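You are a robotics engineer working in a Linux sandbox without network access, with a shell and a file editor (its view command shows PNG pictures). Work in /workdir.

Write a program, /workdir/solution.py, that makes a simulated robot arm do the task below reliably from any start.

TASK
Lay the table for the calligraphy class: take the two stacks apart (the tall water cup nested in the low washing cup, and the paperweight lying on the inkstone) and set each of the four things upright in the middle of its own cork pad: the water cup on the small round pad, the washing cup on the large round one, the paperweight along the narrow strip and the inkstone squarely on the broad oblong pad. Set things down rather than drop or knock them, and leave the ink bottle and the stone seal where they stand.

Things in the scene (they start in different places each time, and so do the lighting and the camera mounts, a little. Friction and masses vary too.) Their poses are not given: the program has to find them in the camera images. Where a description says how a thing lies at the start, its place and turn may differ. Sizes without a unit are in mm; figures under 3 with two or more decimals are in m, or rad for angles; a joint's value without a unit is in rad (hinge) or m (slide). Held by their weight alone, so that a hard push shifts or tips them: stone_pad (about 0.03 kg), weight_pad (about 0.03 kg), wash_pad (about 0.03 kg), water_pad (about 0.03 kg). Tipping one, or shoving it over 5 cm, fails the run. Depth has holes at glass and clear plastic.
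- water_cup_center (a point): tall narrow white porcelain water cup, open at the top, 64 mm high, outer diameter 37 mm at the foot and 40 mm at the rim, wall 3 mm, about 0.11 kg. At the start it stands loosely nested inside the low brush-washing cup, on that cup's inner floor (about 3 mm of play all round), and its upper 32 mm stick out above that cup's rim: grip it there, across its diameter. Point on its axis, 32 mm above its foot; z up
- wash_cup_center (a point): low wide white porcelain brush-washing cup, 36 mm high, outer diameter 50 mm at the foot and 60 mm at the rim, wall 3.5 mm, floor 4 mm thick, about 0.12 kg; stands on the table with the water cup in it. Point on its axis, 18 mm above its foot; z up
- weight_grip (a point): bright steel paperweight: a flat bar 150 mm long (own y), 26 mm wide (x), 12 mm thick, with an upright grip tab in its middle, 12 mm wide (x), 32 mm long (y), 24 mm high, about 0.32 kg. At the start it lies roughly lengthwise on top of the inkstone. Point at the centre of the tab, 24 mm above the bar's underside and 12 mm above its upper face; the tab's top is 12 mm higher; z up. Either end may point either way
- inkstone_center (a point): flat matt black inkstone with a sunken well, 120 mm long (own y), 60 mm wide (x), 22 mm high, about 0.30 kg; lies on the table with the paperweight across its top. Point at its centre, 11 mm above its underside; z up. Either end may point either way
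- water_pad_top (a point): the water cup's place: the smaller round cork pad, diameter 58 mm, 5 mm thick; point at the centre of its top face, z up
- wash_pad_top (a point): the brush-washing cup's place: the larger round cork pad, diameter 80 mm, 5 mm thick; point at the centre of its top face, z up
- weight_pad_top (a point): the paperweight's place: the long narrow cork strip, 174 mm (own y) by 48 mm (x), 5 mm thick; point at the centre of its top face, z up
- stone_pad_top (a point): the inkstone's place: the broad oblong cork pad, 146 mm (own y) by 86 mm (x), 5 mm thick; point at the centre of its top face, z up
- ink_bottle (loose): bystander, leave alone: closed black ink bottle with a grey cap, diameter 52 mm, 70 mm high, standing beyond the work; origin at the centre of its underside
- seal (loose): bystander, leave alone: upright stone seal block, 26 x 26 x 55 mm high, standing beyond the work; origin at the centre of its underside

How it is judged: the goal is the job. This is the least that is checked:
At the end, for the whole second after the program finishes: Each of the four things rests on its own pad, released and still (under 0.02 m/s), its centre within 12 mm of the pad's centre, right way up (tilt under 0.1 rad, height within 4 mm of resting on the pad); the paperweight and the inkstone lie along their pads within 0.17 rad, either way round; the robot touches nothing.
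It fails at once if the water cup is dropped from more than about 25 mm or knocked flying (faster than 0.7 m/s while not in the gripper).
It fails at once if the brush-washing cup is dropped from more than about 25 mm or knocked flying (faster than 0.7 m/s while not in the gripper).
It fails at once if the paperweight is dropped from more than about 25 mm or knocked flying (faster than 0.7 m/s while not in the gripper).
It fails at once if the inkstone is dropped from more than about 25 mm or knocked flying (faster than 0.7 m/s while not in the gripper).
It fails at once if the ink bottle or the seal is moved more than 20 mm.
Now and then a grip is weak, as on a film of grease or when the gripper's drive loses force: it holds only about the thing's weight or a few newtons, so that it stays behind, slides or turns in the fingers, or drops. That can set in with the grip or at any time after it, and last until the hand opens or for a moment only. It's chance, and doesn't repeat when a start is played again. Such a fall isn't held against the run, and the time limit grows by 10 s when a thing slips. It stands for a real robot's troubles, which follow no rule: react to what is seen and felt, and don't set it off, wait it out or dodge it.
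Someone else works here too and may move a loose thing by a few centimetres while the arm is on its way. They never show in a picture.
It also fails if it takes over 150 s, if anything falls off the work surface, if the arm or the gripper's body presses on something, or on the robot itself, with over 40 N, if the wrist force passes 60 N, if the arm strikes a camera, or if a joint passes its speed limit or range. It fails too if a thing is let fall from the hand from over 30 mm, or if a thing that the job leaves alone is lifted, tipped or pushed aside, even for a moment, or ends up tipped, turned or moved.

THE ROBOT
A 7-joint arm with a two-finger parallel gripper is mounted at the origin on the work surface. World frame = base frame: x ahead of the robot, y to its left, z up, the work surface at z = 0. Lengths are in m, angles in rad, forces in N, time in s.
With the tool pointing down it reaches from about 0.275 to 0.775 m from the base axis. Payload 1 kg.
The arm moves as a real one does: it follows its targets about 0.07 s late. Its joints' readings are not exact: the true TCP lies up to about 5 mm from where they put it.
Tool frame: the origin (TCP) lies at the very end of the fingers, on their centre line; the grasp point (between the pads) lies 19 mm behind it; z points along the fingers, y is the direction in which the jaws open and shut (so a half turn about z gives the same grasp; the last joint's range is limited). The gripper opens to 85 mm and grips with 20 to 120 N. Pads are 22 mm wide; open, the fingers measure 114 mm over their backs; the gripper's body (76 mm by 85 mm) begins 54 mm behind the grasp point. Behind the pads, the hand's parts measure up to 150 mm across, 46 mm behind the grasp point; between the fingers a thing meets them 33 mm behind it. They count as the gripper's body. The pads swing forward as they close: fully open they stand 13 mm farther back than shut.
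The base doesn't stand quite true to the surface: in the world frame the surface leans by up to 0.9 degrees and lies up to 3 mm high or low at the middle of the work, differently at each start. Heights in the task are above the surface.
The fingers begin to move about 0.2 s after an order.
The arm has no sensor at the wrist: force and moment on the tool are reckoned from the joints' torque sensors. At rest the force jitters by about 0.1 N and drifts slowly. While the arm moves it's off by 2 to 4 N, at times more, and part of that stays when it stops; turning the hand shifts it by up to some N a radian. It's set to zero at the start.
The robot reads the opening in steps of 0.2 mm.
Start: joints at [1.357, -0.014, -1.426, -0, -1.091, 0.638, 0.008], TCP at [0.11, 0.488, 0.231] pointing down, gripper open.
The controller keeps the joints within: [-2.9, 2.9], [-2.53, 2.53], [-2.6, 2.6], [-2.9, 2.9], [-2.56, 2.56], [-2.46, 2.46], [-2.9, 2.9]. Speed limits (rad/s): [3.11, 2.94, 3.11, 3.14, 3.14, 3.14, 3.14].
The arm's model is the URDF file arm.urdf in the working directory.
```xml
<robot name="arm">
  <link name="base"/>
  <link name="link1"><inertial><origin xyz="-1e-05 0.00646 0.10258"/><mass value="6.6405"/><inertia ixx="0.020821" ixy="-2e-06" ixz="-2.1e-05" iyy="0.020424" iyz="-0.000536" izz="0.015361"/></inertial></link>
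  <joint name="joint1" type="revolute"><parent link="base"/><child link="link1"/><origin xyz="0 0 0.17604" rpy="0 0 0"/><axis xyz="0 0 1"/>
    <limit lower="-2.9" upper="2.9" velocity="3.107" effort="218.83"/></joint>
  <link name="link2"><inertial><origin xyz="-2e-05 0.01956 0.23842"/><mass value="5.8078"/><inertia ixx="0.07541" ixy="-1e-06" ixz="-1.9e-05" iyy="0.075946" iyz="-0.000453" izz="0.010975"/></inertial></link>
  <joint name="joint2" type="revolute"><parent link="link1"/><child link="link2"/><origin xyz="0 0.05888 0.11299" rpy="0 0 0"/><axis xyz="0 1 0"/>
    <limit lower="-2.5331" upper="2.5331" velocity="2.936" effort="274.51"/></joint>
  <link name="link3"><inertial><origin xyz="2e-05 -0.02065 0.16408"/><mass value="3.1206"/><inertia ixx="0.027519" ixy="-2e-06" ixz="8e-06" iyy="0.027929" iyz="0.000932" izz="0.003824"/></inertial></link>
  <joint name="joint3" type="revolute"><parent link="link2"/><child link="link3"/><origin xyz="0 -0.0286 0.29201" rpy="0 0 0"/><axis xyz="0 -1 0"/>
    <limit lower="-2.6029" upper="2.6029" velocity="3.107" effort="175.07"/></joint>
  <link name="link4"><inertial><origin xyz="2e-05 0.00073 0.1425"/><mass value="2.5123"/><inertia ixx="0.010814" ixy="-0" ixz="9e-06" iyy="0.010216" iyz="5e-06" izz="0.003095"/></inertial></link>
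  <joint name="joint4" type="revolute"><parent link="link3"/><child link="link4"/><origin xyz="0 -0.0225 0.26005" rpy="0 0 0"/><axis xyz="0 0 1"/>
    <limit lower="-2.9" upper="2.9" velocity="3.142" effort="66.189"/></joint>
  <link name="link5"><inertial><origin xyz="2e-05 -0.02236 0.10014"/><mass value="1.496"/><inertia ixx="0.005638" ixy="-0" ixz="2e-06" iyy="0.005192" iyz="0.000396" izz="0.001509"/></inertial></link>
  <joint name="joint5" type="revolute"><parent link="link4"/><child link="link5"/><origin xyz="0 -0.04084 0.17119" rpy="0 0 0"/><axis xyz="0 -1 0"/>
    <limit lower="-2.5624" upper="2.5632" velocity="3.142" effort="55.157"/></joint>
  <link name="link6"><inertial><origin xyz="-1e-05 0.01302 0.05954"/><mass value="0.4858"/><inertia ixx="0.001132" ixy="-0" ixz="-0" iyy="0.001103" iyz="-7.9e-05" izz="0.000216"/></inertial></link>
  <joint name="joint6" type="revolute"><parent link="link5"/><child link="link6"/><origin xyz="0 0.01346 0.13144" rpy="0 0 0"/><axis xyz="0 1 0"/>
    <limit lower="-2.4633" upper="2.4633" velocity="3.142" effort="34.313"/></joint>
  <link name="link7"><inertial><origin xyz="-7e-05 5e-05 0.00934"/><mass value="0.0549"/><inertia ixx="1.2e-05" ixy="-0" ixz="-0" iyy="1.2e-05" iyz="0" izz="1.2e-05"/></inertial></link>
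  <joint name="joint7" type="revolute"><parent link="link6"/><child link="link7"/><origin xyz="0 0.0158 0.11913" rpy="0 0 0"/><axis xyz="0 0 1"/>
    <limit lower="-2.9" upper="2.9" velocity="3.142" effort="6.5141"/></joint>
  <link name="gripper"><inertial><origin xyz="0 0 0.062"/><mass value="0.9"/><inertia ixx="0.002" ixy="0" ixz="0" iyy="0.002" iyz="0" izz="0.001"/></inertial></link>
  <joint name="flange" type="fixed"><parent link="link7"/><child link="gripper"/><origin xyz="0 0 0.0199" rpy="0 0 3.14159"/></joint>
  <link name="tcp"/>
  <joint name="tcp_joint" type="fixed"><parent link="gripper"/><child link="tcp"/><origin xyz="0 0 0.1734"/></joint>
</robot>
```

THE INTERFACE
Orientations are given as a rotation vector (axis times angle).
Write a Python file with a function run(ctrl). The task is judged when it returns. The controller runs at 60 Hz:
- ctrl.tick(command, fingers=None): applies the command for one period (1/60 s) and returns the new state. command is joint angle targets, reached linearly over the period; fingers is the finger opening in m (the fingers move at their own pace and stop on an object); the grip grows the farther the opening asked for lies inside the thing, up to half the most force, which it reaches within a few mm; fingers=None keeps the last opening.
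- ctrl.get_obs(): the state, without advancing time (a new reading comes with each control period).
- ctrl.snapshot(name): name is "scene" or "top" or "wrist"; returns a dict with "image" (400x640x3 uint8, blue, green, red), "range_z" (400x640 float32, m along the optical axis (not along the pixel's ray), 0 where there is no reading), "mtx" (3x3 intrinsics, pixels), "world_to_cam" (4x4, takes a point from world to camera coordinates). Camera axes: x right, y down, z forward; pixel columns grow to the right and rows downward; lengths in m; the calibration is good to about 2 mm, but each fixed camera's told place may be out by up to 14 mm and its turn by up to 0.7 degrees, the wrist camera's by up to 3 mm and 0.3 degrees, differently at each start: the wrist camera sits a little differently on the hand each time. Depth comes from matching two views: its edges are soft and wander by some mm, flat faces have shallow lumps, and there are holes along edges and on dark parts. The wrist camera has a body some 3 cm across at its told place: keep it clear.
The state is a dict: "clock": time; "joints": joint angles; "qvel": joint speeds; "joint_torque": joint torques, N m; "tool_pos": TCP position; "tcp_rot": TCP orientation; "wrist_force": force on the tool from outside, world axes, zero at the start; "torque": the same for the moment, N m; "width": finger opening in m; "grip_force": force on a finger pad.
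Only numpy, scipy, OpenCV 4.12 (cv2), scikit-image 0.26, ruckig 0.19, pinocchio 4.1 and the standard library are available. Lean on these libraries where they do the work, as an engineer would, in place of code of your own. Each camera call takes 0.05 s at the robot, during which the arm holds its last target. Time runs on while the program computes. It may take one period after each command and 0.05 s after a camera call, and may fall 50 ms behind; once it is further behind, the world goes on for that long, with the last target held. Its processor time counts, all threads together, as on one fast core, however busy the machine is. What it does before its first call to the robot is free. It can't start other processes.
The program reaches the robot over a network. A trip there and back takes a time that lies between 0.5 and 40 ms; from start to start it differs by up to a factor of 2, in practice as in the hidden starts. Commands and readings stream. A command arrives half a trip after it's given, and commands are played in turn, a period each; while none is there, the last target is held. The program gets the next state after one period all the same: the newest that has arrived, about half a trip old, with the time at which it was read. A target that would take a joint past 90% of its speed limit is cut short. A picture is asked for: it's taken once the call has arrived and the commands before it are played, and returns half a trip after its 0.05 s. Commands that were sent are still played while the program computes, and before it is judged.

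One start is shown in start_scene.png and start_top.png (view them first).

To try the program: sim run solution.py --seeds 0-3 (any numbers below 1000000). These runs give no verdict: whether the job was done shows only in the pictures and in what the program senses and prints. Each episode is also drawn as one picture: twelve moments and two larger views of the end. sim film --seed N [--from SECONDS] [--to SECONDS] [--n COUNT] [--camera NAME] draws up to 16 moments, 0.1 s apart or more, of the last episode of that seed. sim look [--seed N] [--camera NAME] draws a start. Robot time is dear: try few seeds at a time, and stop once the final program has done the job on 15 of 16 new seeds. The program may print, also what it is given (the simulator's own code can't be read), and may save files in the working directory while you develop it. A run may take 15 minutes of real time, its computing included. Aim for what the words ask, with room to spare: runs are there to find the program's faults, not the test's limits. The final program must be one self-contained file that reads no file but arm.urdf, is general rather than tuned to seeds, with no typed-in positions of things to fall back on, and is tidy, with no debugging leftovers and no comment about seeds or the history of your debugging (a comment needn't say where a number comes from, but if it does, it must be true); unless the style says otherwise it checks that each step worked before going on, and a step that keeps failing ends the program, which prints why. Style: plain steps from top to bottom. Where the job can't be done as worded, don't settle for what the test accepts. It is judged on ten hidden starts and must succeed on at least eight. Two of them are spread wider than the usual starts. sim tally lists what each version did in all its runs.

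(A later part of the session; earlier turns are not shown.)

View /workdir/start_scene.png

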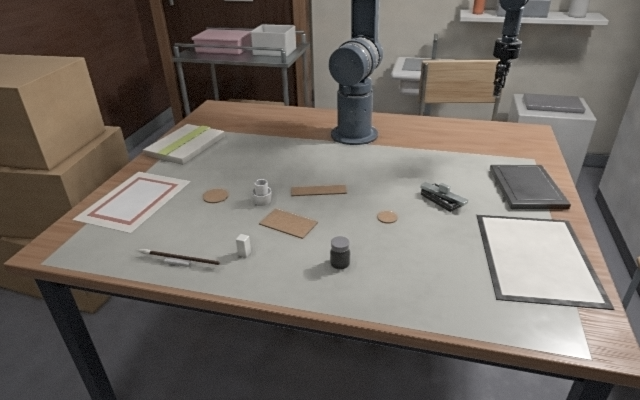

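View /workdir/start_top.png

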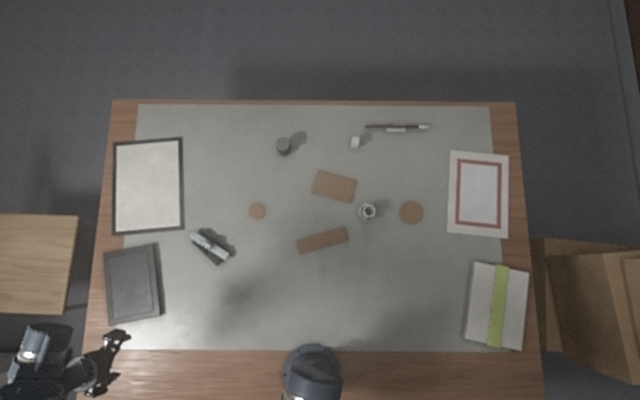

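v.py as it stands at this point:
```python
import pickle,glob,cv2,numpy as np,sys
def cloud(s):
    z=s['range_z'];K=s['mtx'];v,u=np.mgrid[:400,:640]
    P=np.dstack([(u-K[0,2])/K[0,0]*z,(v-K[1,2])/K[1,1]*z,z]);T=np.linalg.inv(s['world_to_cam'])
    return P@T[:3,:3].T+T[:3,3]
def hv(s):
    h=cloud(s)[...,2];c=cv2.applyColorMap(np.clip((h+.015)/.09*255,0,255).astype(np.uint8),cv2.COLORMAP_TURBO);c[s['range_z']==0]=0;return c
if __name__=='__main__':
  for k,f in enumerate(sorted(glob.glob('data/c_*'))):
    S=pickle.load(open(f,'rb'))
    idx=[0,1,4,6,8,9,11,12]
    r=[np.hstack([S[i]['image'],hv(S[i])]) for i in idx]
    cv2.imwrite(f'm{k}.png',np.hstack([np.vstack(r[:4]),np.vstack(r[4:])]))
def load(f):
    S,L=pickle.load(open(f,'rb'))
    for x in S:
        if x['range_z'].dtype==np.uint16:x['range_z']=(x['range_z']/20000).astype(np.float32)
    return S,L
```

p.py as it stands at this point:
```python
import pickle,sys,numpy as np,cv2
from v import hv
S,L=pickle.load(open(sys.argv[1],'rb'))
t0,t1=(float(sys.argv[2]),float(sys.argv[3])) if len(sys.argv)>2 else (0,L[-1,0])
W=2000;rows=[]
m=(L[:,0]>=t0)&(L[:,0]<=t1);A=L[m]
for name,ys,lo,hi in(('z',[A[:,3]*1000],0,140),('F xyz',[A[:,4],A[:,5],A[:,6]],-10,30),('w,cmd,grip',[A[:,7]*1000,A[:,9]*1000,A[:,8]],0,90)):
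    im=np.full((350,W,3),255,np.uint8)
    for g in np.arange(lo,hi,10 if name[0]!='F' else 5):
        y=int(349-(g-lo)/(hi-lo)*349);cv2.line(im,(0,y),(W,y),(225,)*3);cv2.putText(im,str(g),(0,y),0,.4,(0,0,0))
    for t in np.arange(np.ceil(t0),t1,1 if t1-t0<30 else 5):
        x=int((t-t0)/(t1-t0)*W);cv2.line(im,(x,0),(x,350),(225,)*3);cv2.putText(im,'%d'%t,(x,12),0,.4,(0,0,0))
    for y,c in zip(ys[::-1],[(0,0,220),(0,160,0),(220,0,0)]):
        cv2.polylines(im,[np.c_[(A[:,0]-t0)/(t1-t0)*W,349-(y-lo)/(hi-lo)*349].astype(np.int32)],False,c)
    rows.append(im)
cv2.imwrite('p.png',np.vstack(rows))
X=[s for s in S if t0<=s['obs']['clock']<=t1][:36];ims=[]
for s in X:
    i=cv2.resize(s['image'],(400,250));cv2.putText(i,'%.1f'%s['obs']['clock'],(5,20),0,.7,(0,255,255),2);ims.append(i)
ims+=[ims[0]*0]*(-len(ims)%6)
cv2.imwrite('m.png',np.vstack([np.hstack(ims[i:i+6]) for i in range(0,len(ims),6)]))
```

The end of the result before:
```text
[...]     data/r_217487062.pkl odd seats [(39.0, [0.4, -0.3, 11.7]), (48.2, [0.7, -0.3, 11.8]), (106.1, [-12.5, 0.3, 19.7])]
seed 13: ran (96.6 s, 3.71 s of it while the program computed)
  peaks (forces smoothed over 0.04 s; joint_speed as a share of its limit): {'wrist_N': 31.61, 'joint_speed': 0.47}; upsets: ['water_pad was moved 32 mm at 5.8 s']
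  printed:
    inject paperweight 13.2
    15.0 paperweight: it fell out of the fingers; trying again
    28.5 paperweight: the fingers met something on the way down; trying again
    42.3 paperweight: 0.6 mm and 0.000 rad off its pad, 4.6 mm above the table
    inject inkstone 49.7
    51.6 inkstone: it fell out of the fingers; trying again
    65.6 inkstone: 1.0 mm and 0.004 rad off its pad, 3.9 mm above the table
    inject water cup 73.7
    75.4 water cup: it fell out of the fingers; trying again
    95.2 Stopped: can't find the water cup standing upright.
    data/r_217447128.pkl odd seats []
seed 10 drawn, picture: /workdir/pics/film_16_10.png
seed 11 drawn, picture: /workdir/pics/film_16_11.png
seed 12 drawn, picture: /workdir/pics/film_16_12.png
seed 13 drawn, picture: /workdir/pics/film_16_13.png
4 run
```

```bash
cd /workdir; sed -i 's/^S,L=.*/from v import load\nS,L=load(sys.argv[1])/' p.py; python3 p.py data/r_217447128.pkl 10 82; cp m.png m0.png; cp p.png p0.png; python3 p.py data/r_217487062.pkl 34 64; cp p.png p1.png;  python3 p.py data/r_217471671.pkl 66 92
```

View /workdir/m0.png

View /workdir/p0.png

View /workdir/p1.png

View /workdir/m.png

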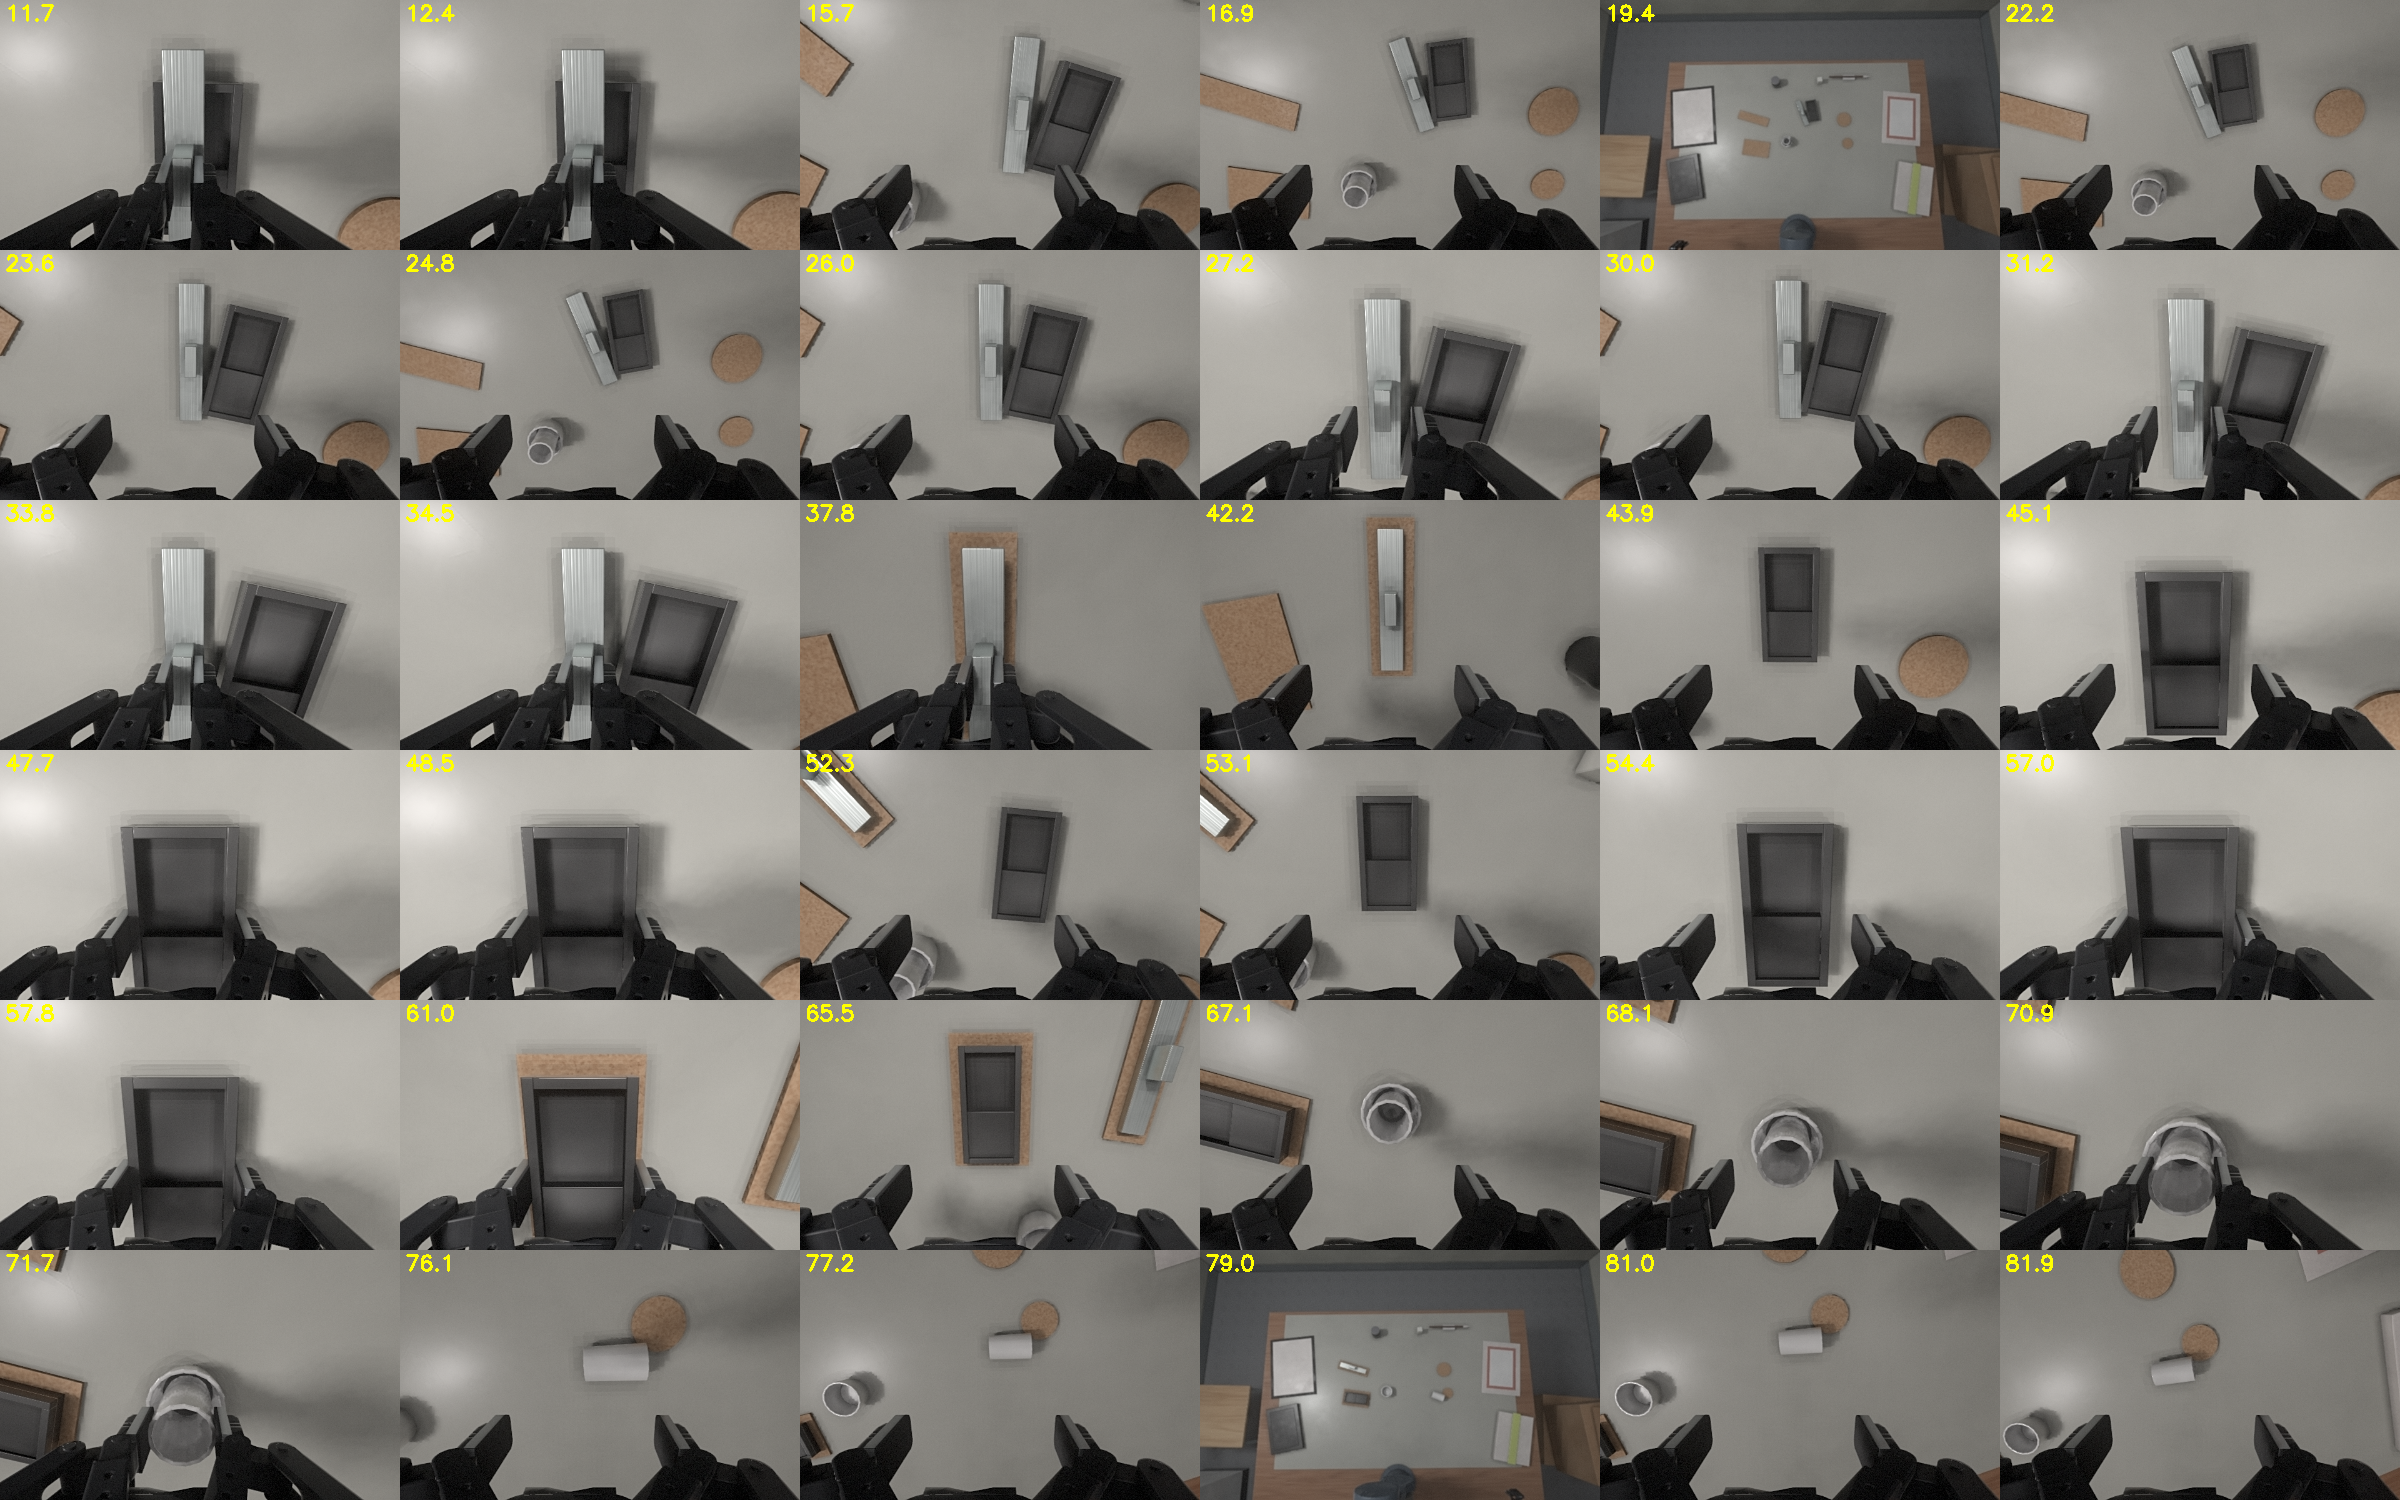

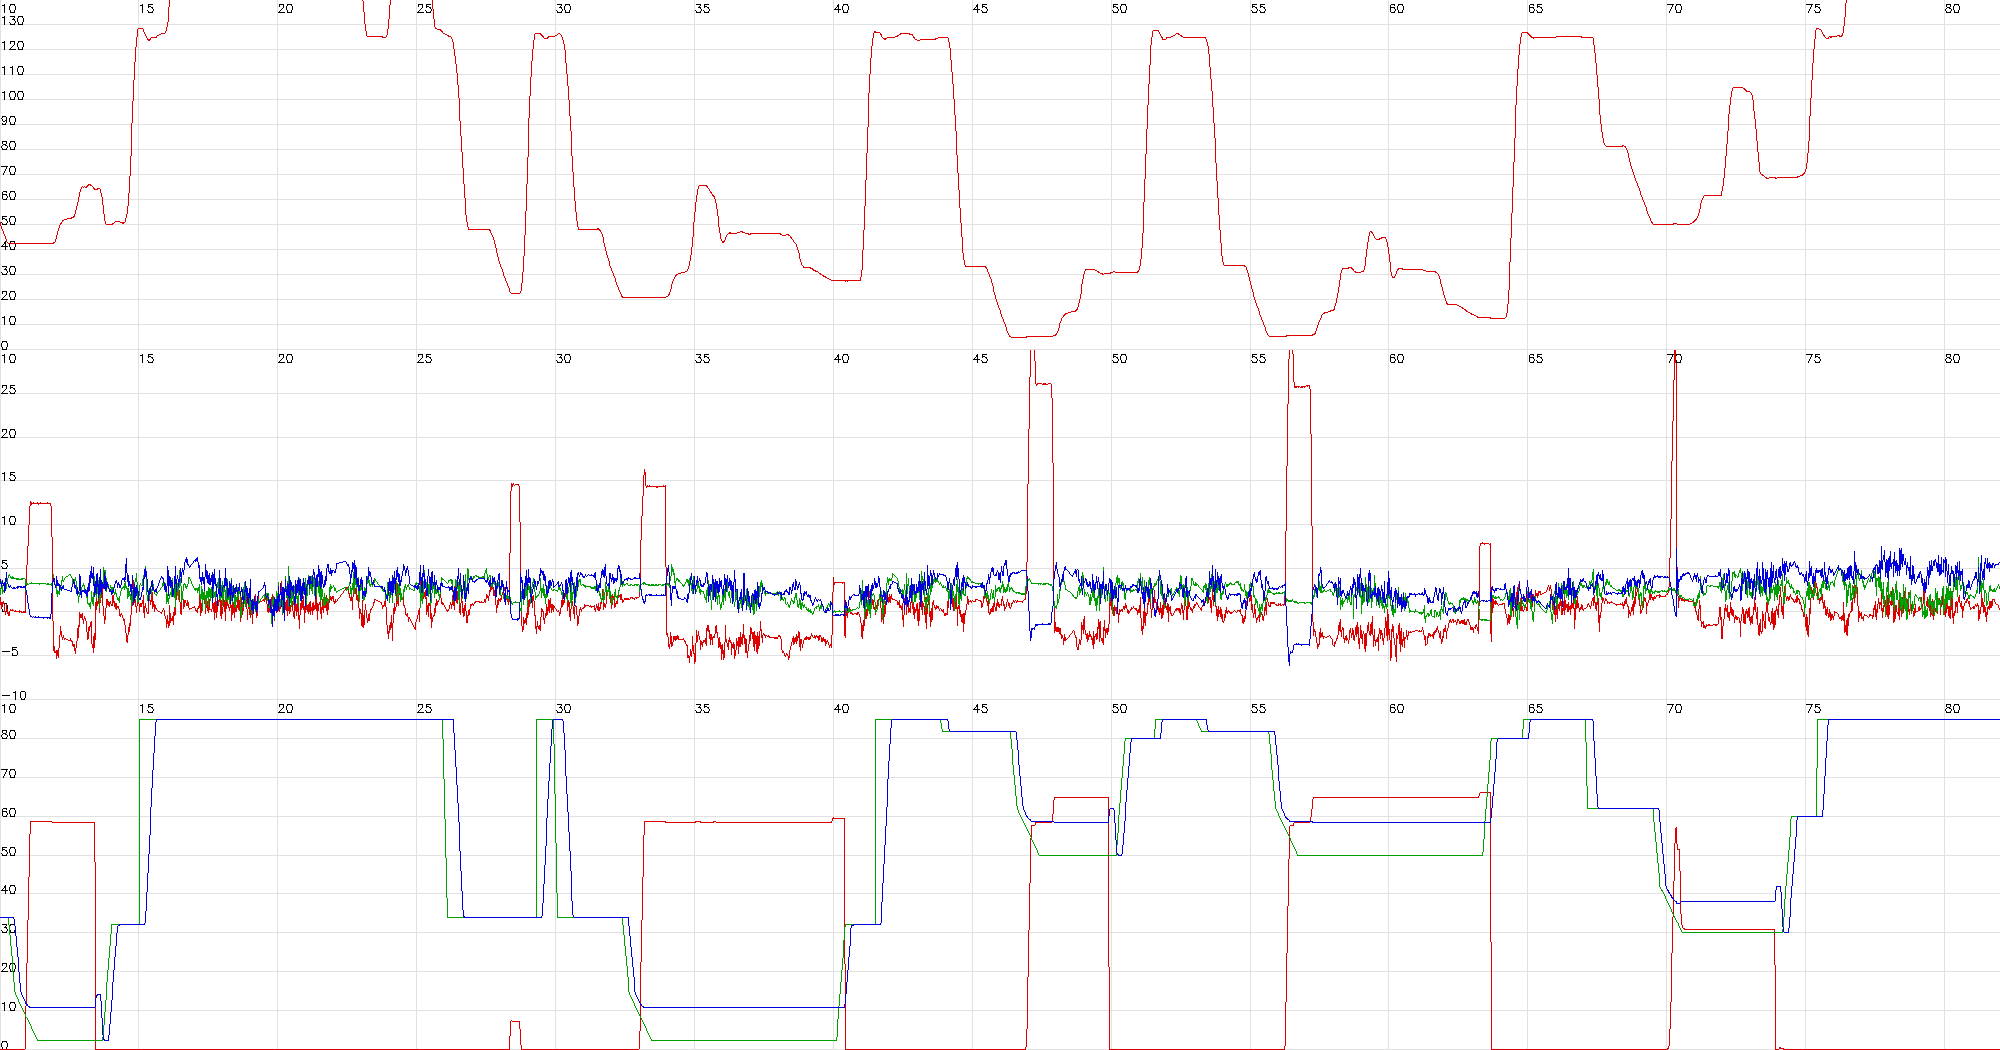

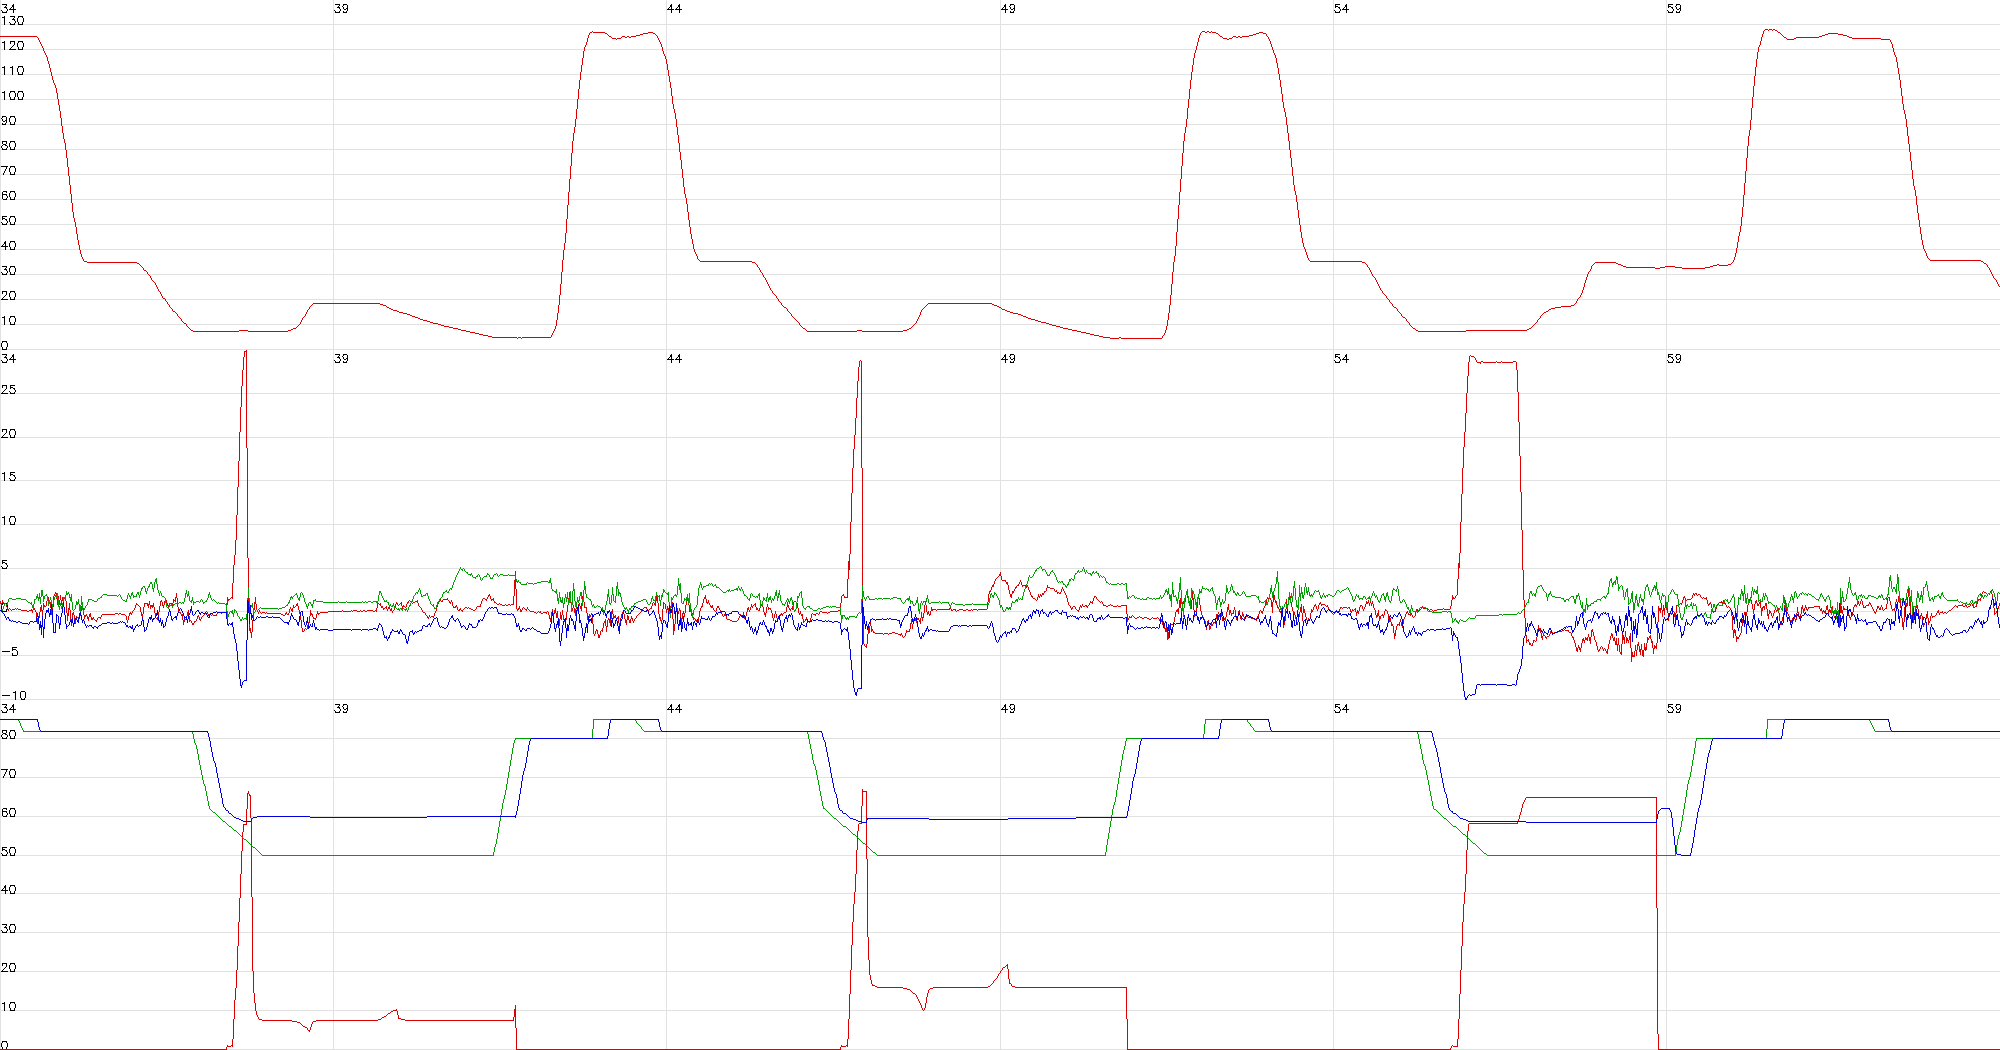

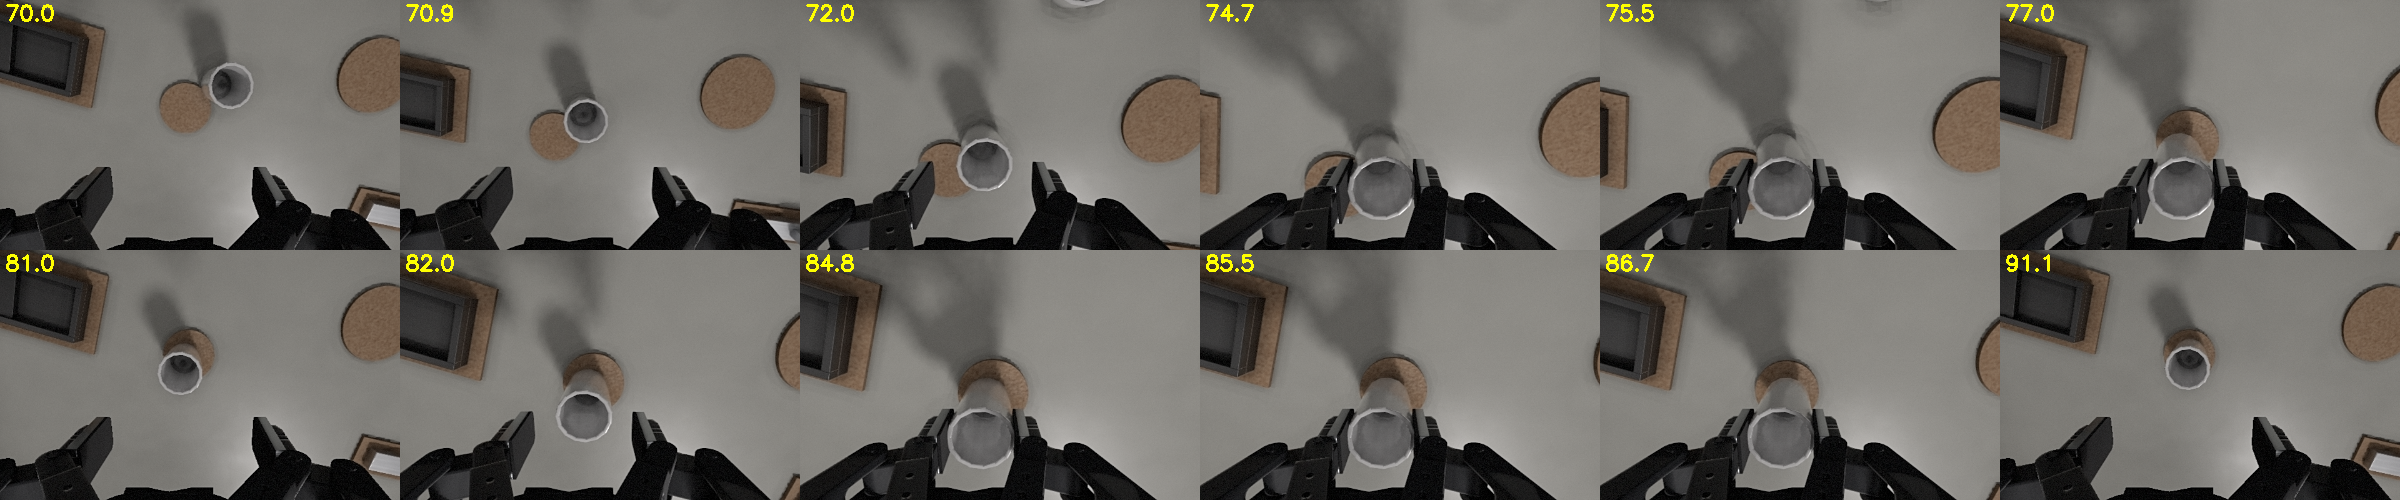

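```bash
cd /workdir; cat > g.py <<'E'
import sys,numpy as np,pickle
from scipy import ndimage
for f in sys.argv[1:]:
    S,L=pickle.load(open(f,'rb'))
    lab,n=ndimage.label(L[:,9]<L[:,7]-.0045);out=[]
    for i in range(1,n+1):
        A=L[lab==i]
        if A[:,8].max()<5 or len(A)<60:continue
        j=np.argmax(A[:,8]>min(45,A[:,8].max()*.9));B=A[j:-3];k=np.argmax(B[:,8]<45)
        out.append('%.0f:w%.0f F%.0f%s'%(A[0,0],np.median(B[:,7])*1000,A[:,6].max(),'' if B[:,8].min()>45 else ' WEAK@%.1f/%.1f min%.0f med%.0f'%(B[k,0]-B[0,0],B[-1,0]-B[0,0],B[:,8].min(),np.median(B[k:,8]))))
    print(f[7:-4],' | '.join(out))
E
python3 g.py data/r_*
```

```text
216637216 12:w11 F15 | 28:w58 F34 | 43:w37 F24 | 57:w56 F32
216642394 12:w11 F14 | 26:w59 F31 | 42:w38 F25 | 58:w56 F39
216876196 13:w11 F8 | 27:w59 F25 | 43:w38 F23 | 56:w57 F18 WEAK@1.5/5.1 min40 med40
216883438 14:w11 F10 | 28:w59 F29 | 44:w38 F25 | 60:w57 F23
216883563 10:w11 F13 | 27:w59 F28 | 43:w38 F23 | 61:w57 F23
216986178 12:w11 F17 | 27:w59 F24 | 40:w38 F17 WEAK@0.1/7.2 min26 med27 | 55:w57 F24
216988666 14:w11 F16 | 31:w59 F22 | 47:w37 F22 | 60:w56 F20
217001780 14:w11 F14 | 29:w59 F28 | 45:w38 F19 | 59:w56 F3
217447128 11:w11 F13 WEAK@2.3/2.5 min0 med0 | 33:w11 F16 | 47:w58 F33 WEAK@2.8/3.0 min0 med0 | 56:w58 F32 | 70:w38 F30 WEAK@0.2/3.8 min0 med31
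217464848 12:w11 F16 WEAK@4.0/4.2 min0 med0 | 23:w11 F19 | 37:w59 F37 WEAK@3.0/3.2 min0 med0 | 49:w59 F27 | 63:w37 F20 WEAK@4.7/4.9 min0 med0 | 75:w38 F29 | 87:w57 F29 WEAK@3.3/3.5 min0 med0 | 97:w57 F30
217471671 15:w11 F17 WEAK@4.8/4.9 min0 med0 | 28:w11 F8 | 42:w59 F39 WEAK@3.5/3.7 min0 med0 | 52:w59 F31 | 65:w38 F23 WEAK@3.3/3.5 min0 med0 | 74:w38 F14 | 84:w37 F22 | 96:w57 F33 WEAK@2.3/2.5 min0 med0 | 105:w57 F31
217487062 14:w11 F14 WEAK@2.5/2.7 min0 med0 | 23:w11 F12 | 38:w60 F30 WEAK@0.1/3.8 min5 med7 | 47:w60 F29 WEAK@0.1/3.7 min10 med16 | 56:w58 F29 WEAK@2.8/3.0 min0 med0 | 65:w58 F31 | 80:w37 F26 WEAK@3.7/3.9 min0 med0 | 91:w37 F26 | 103:w57 F33 WEAK@2.6/2.7 min0 med0 | 112:w57 F34
```

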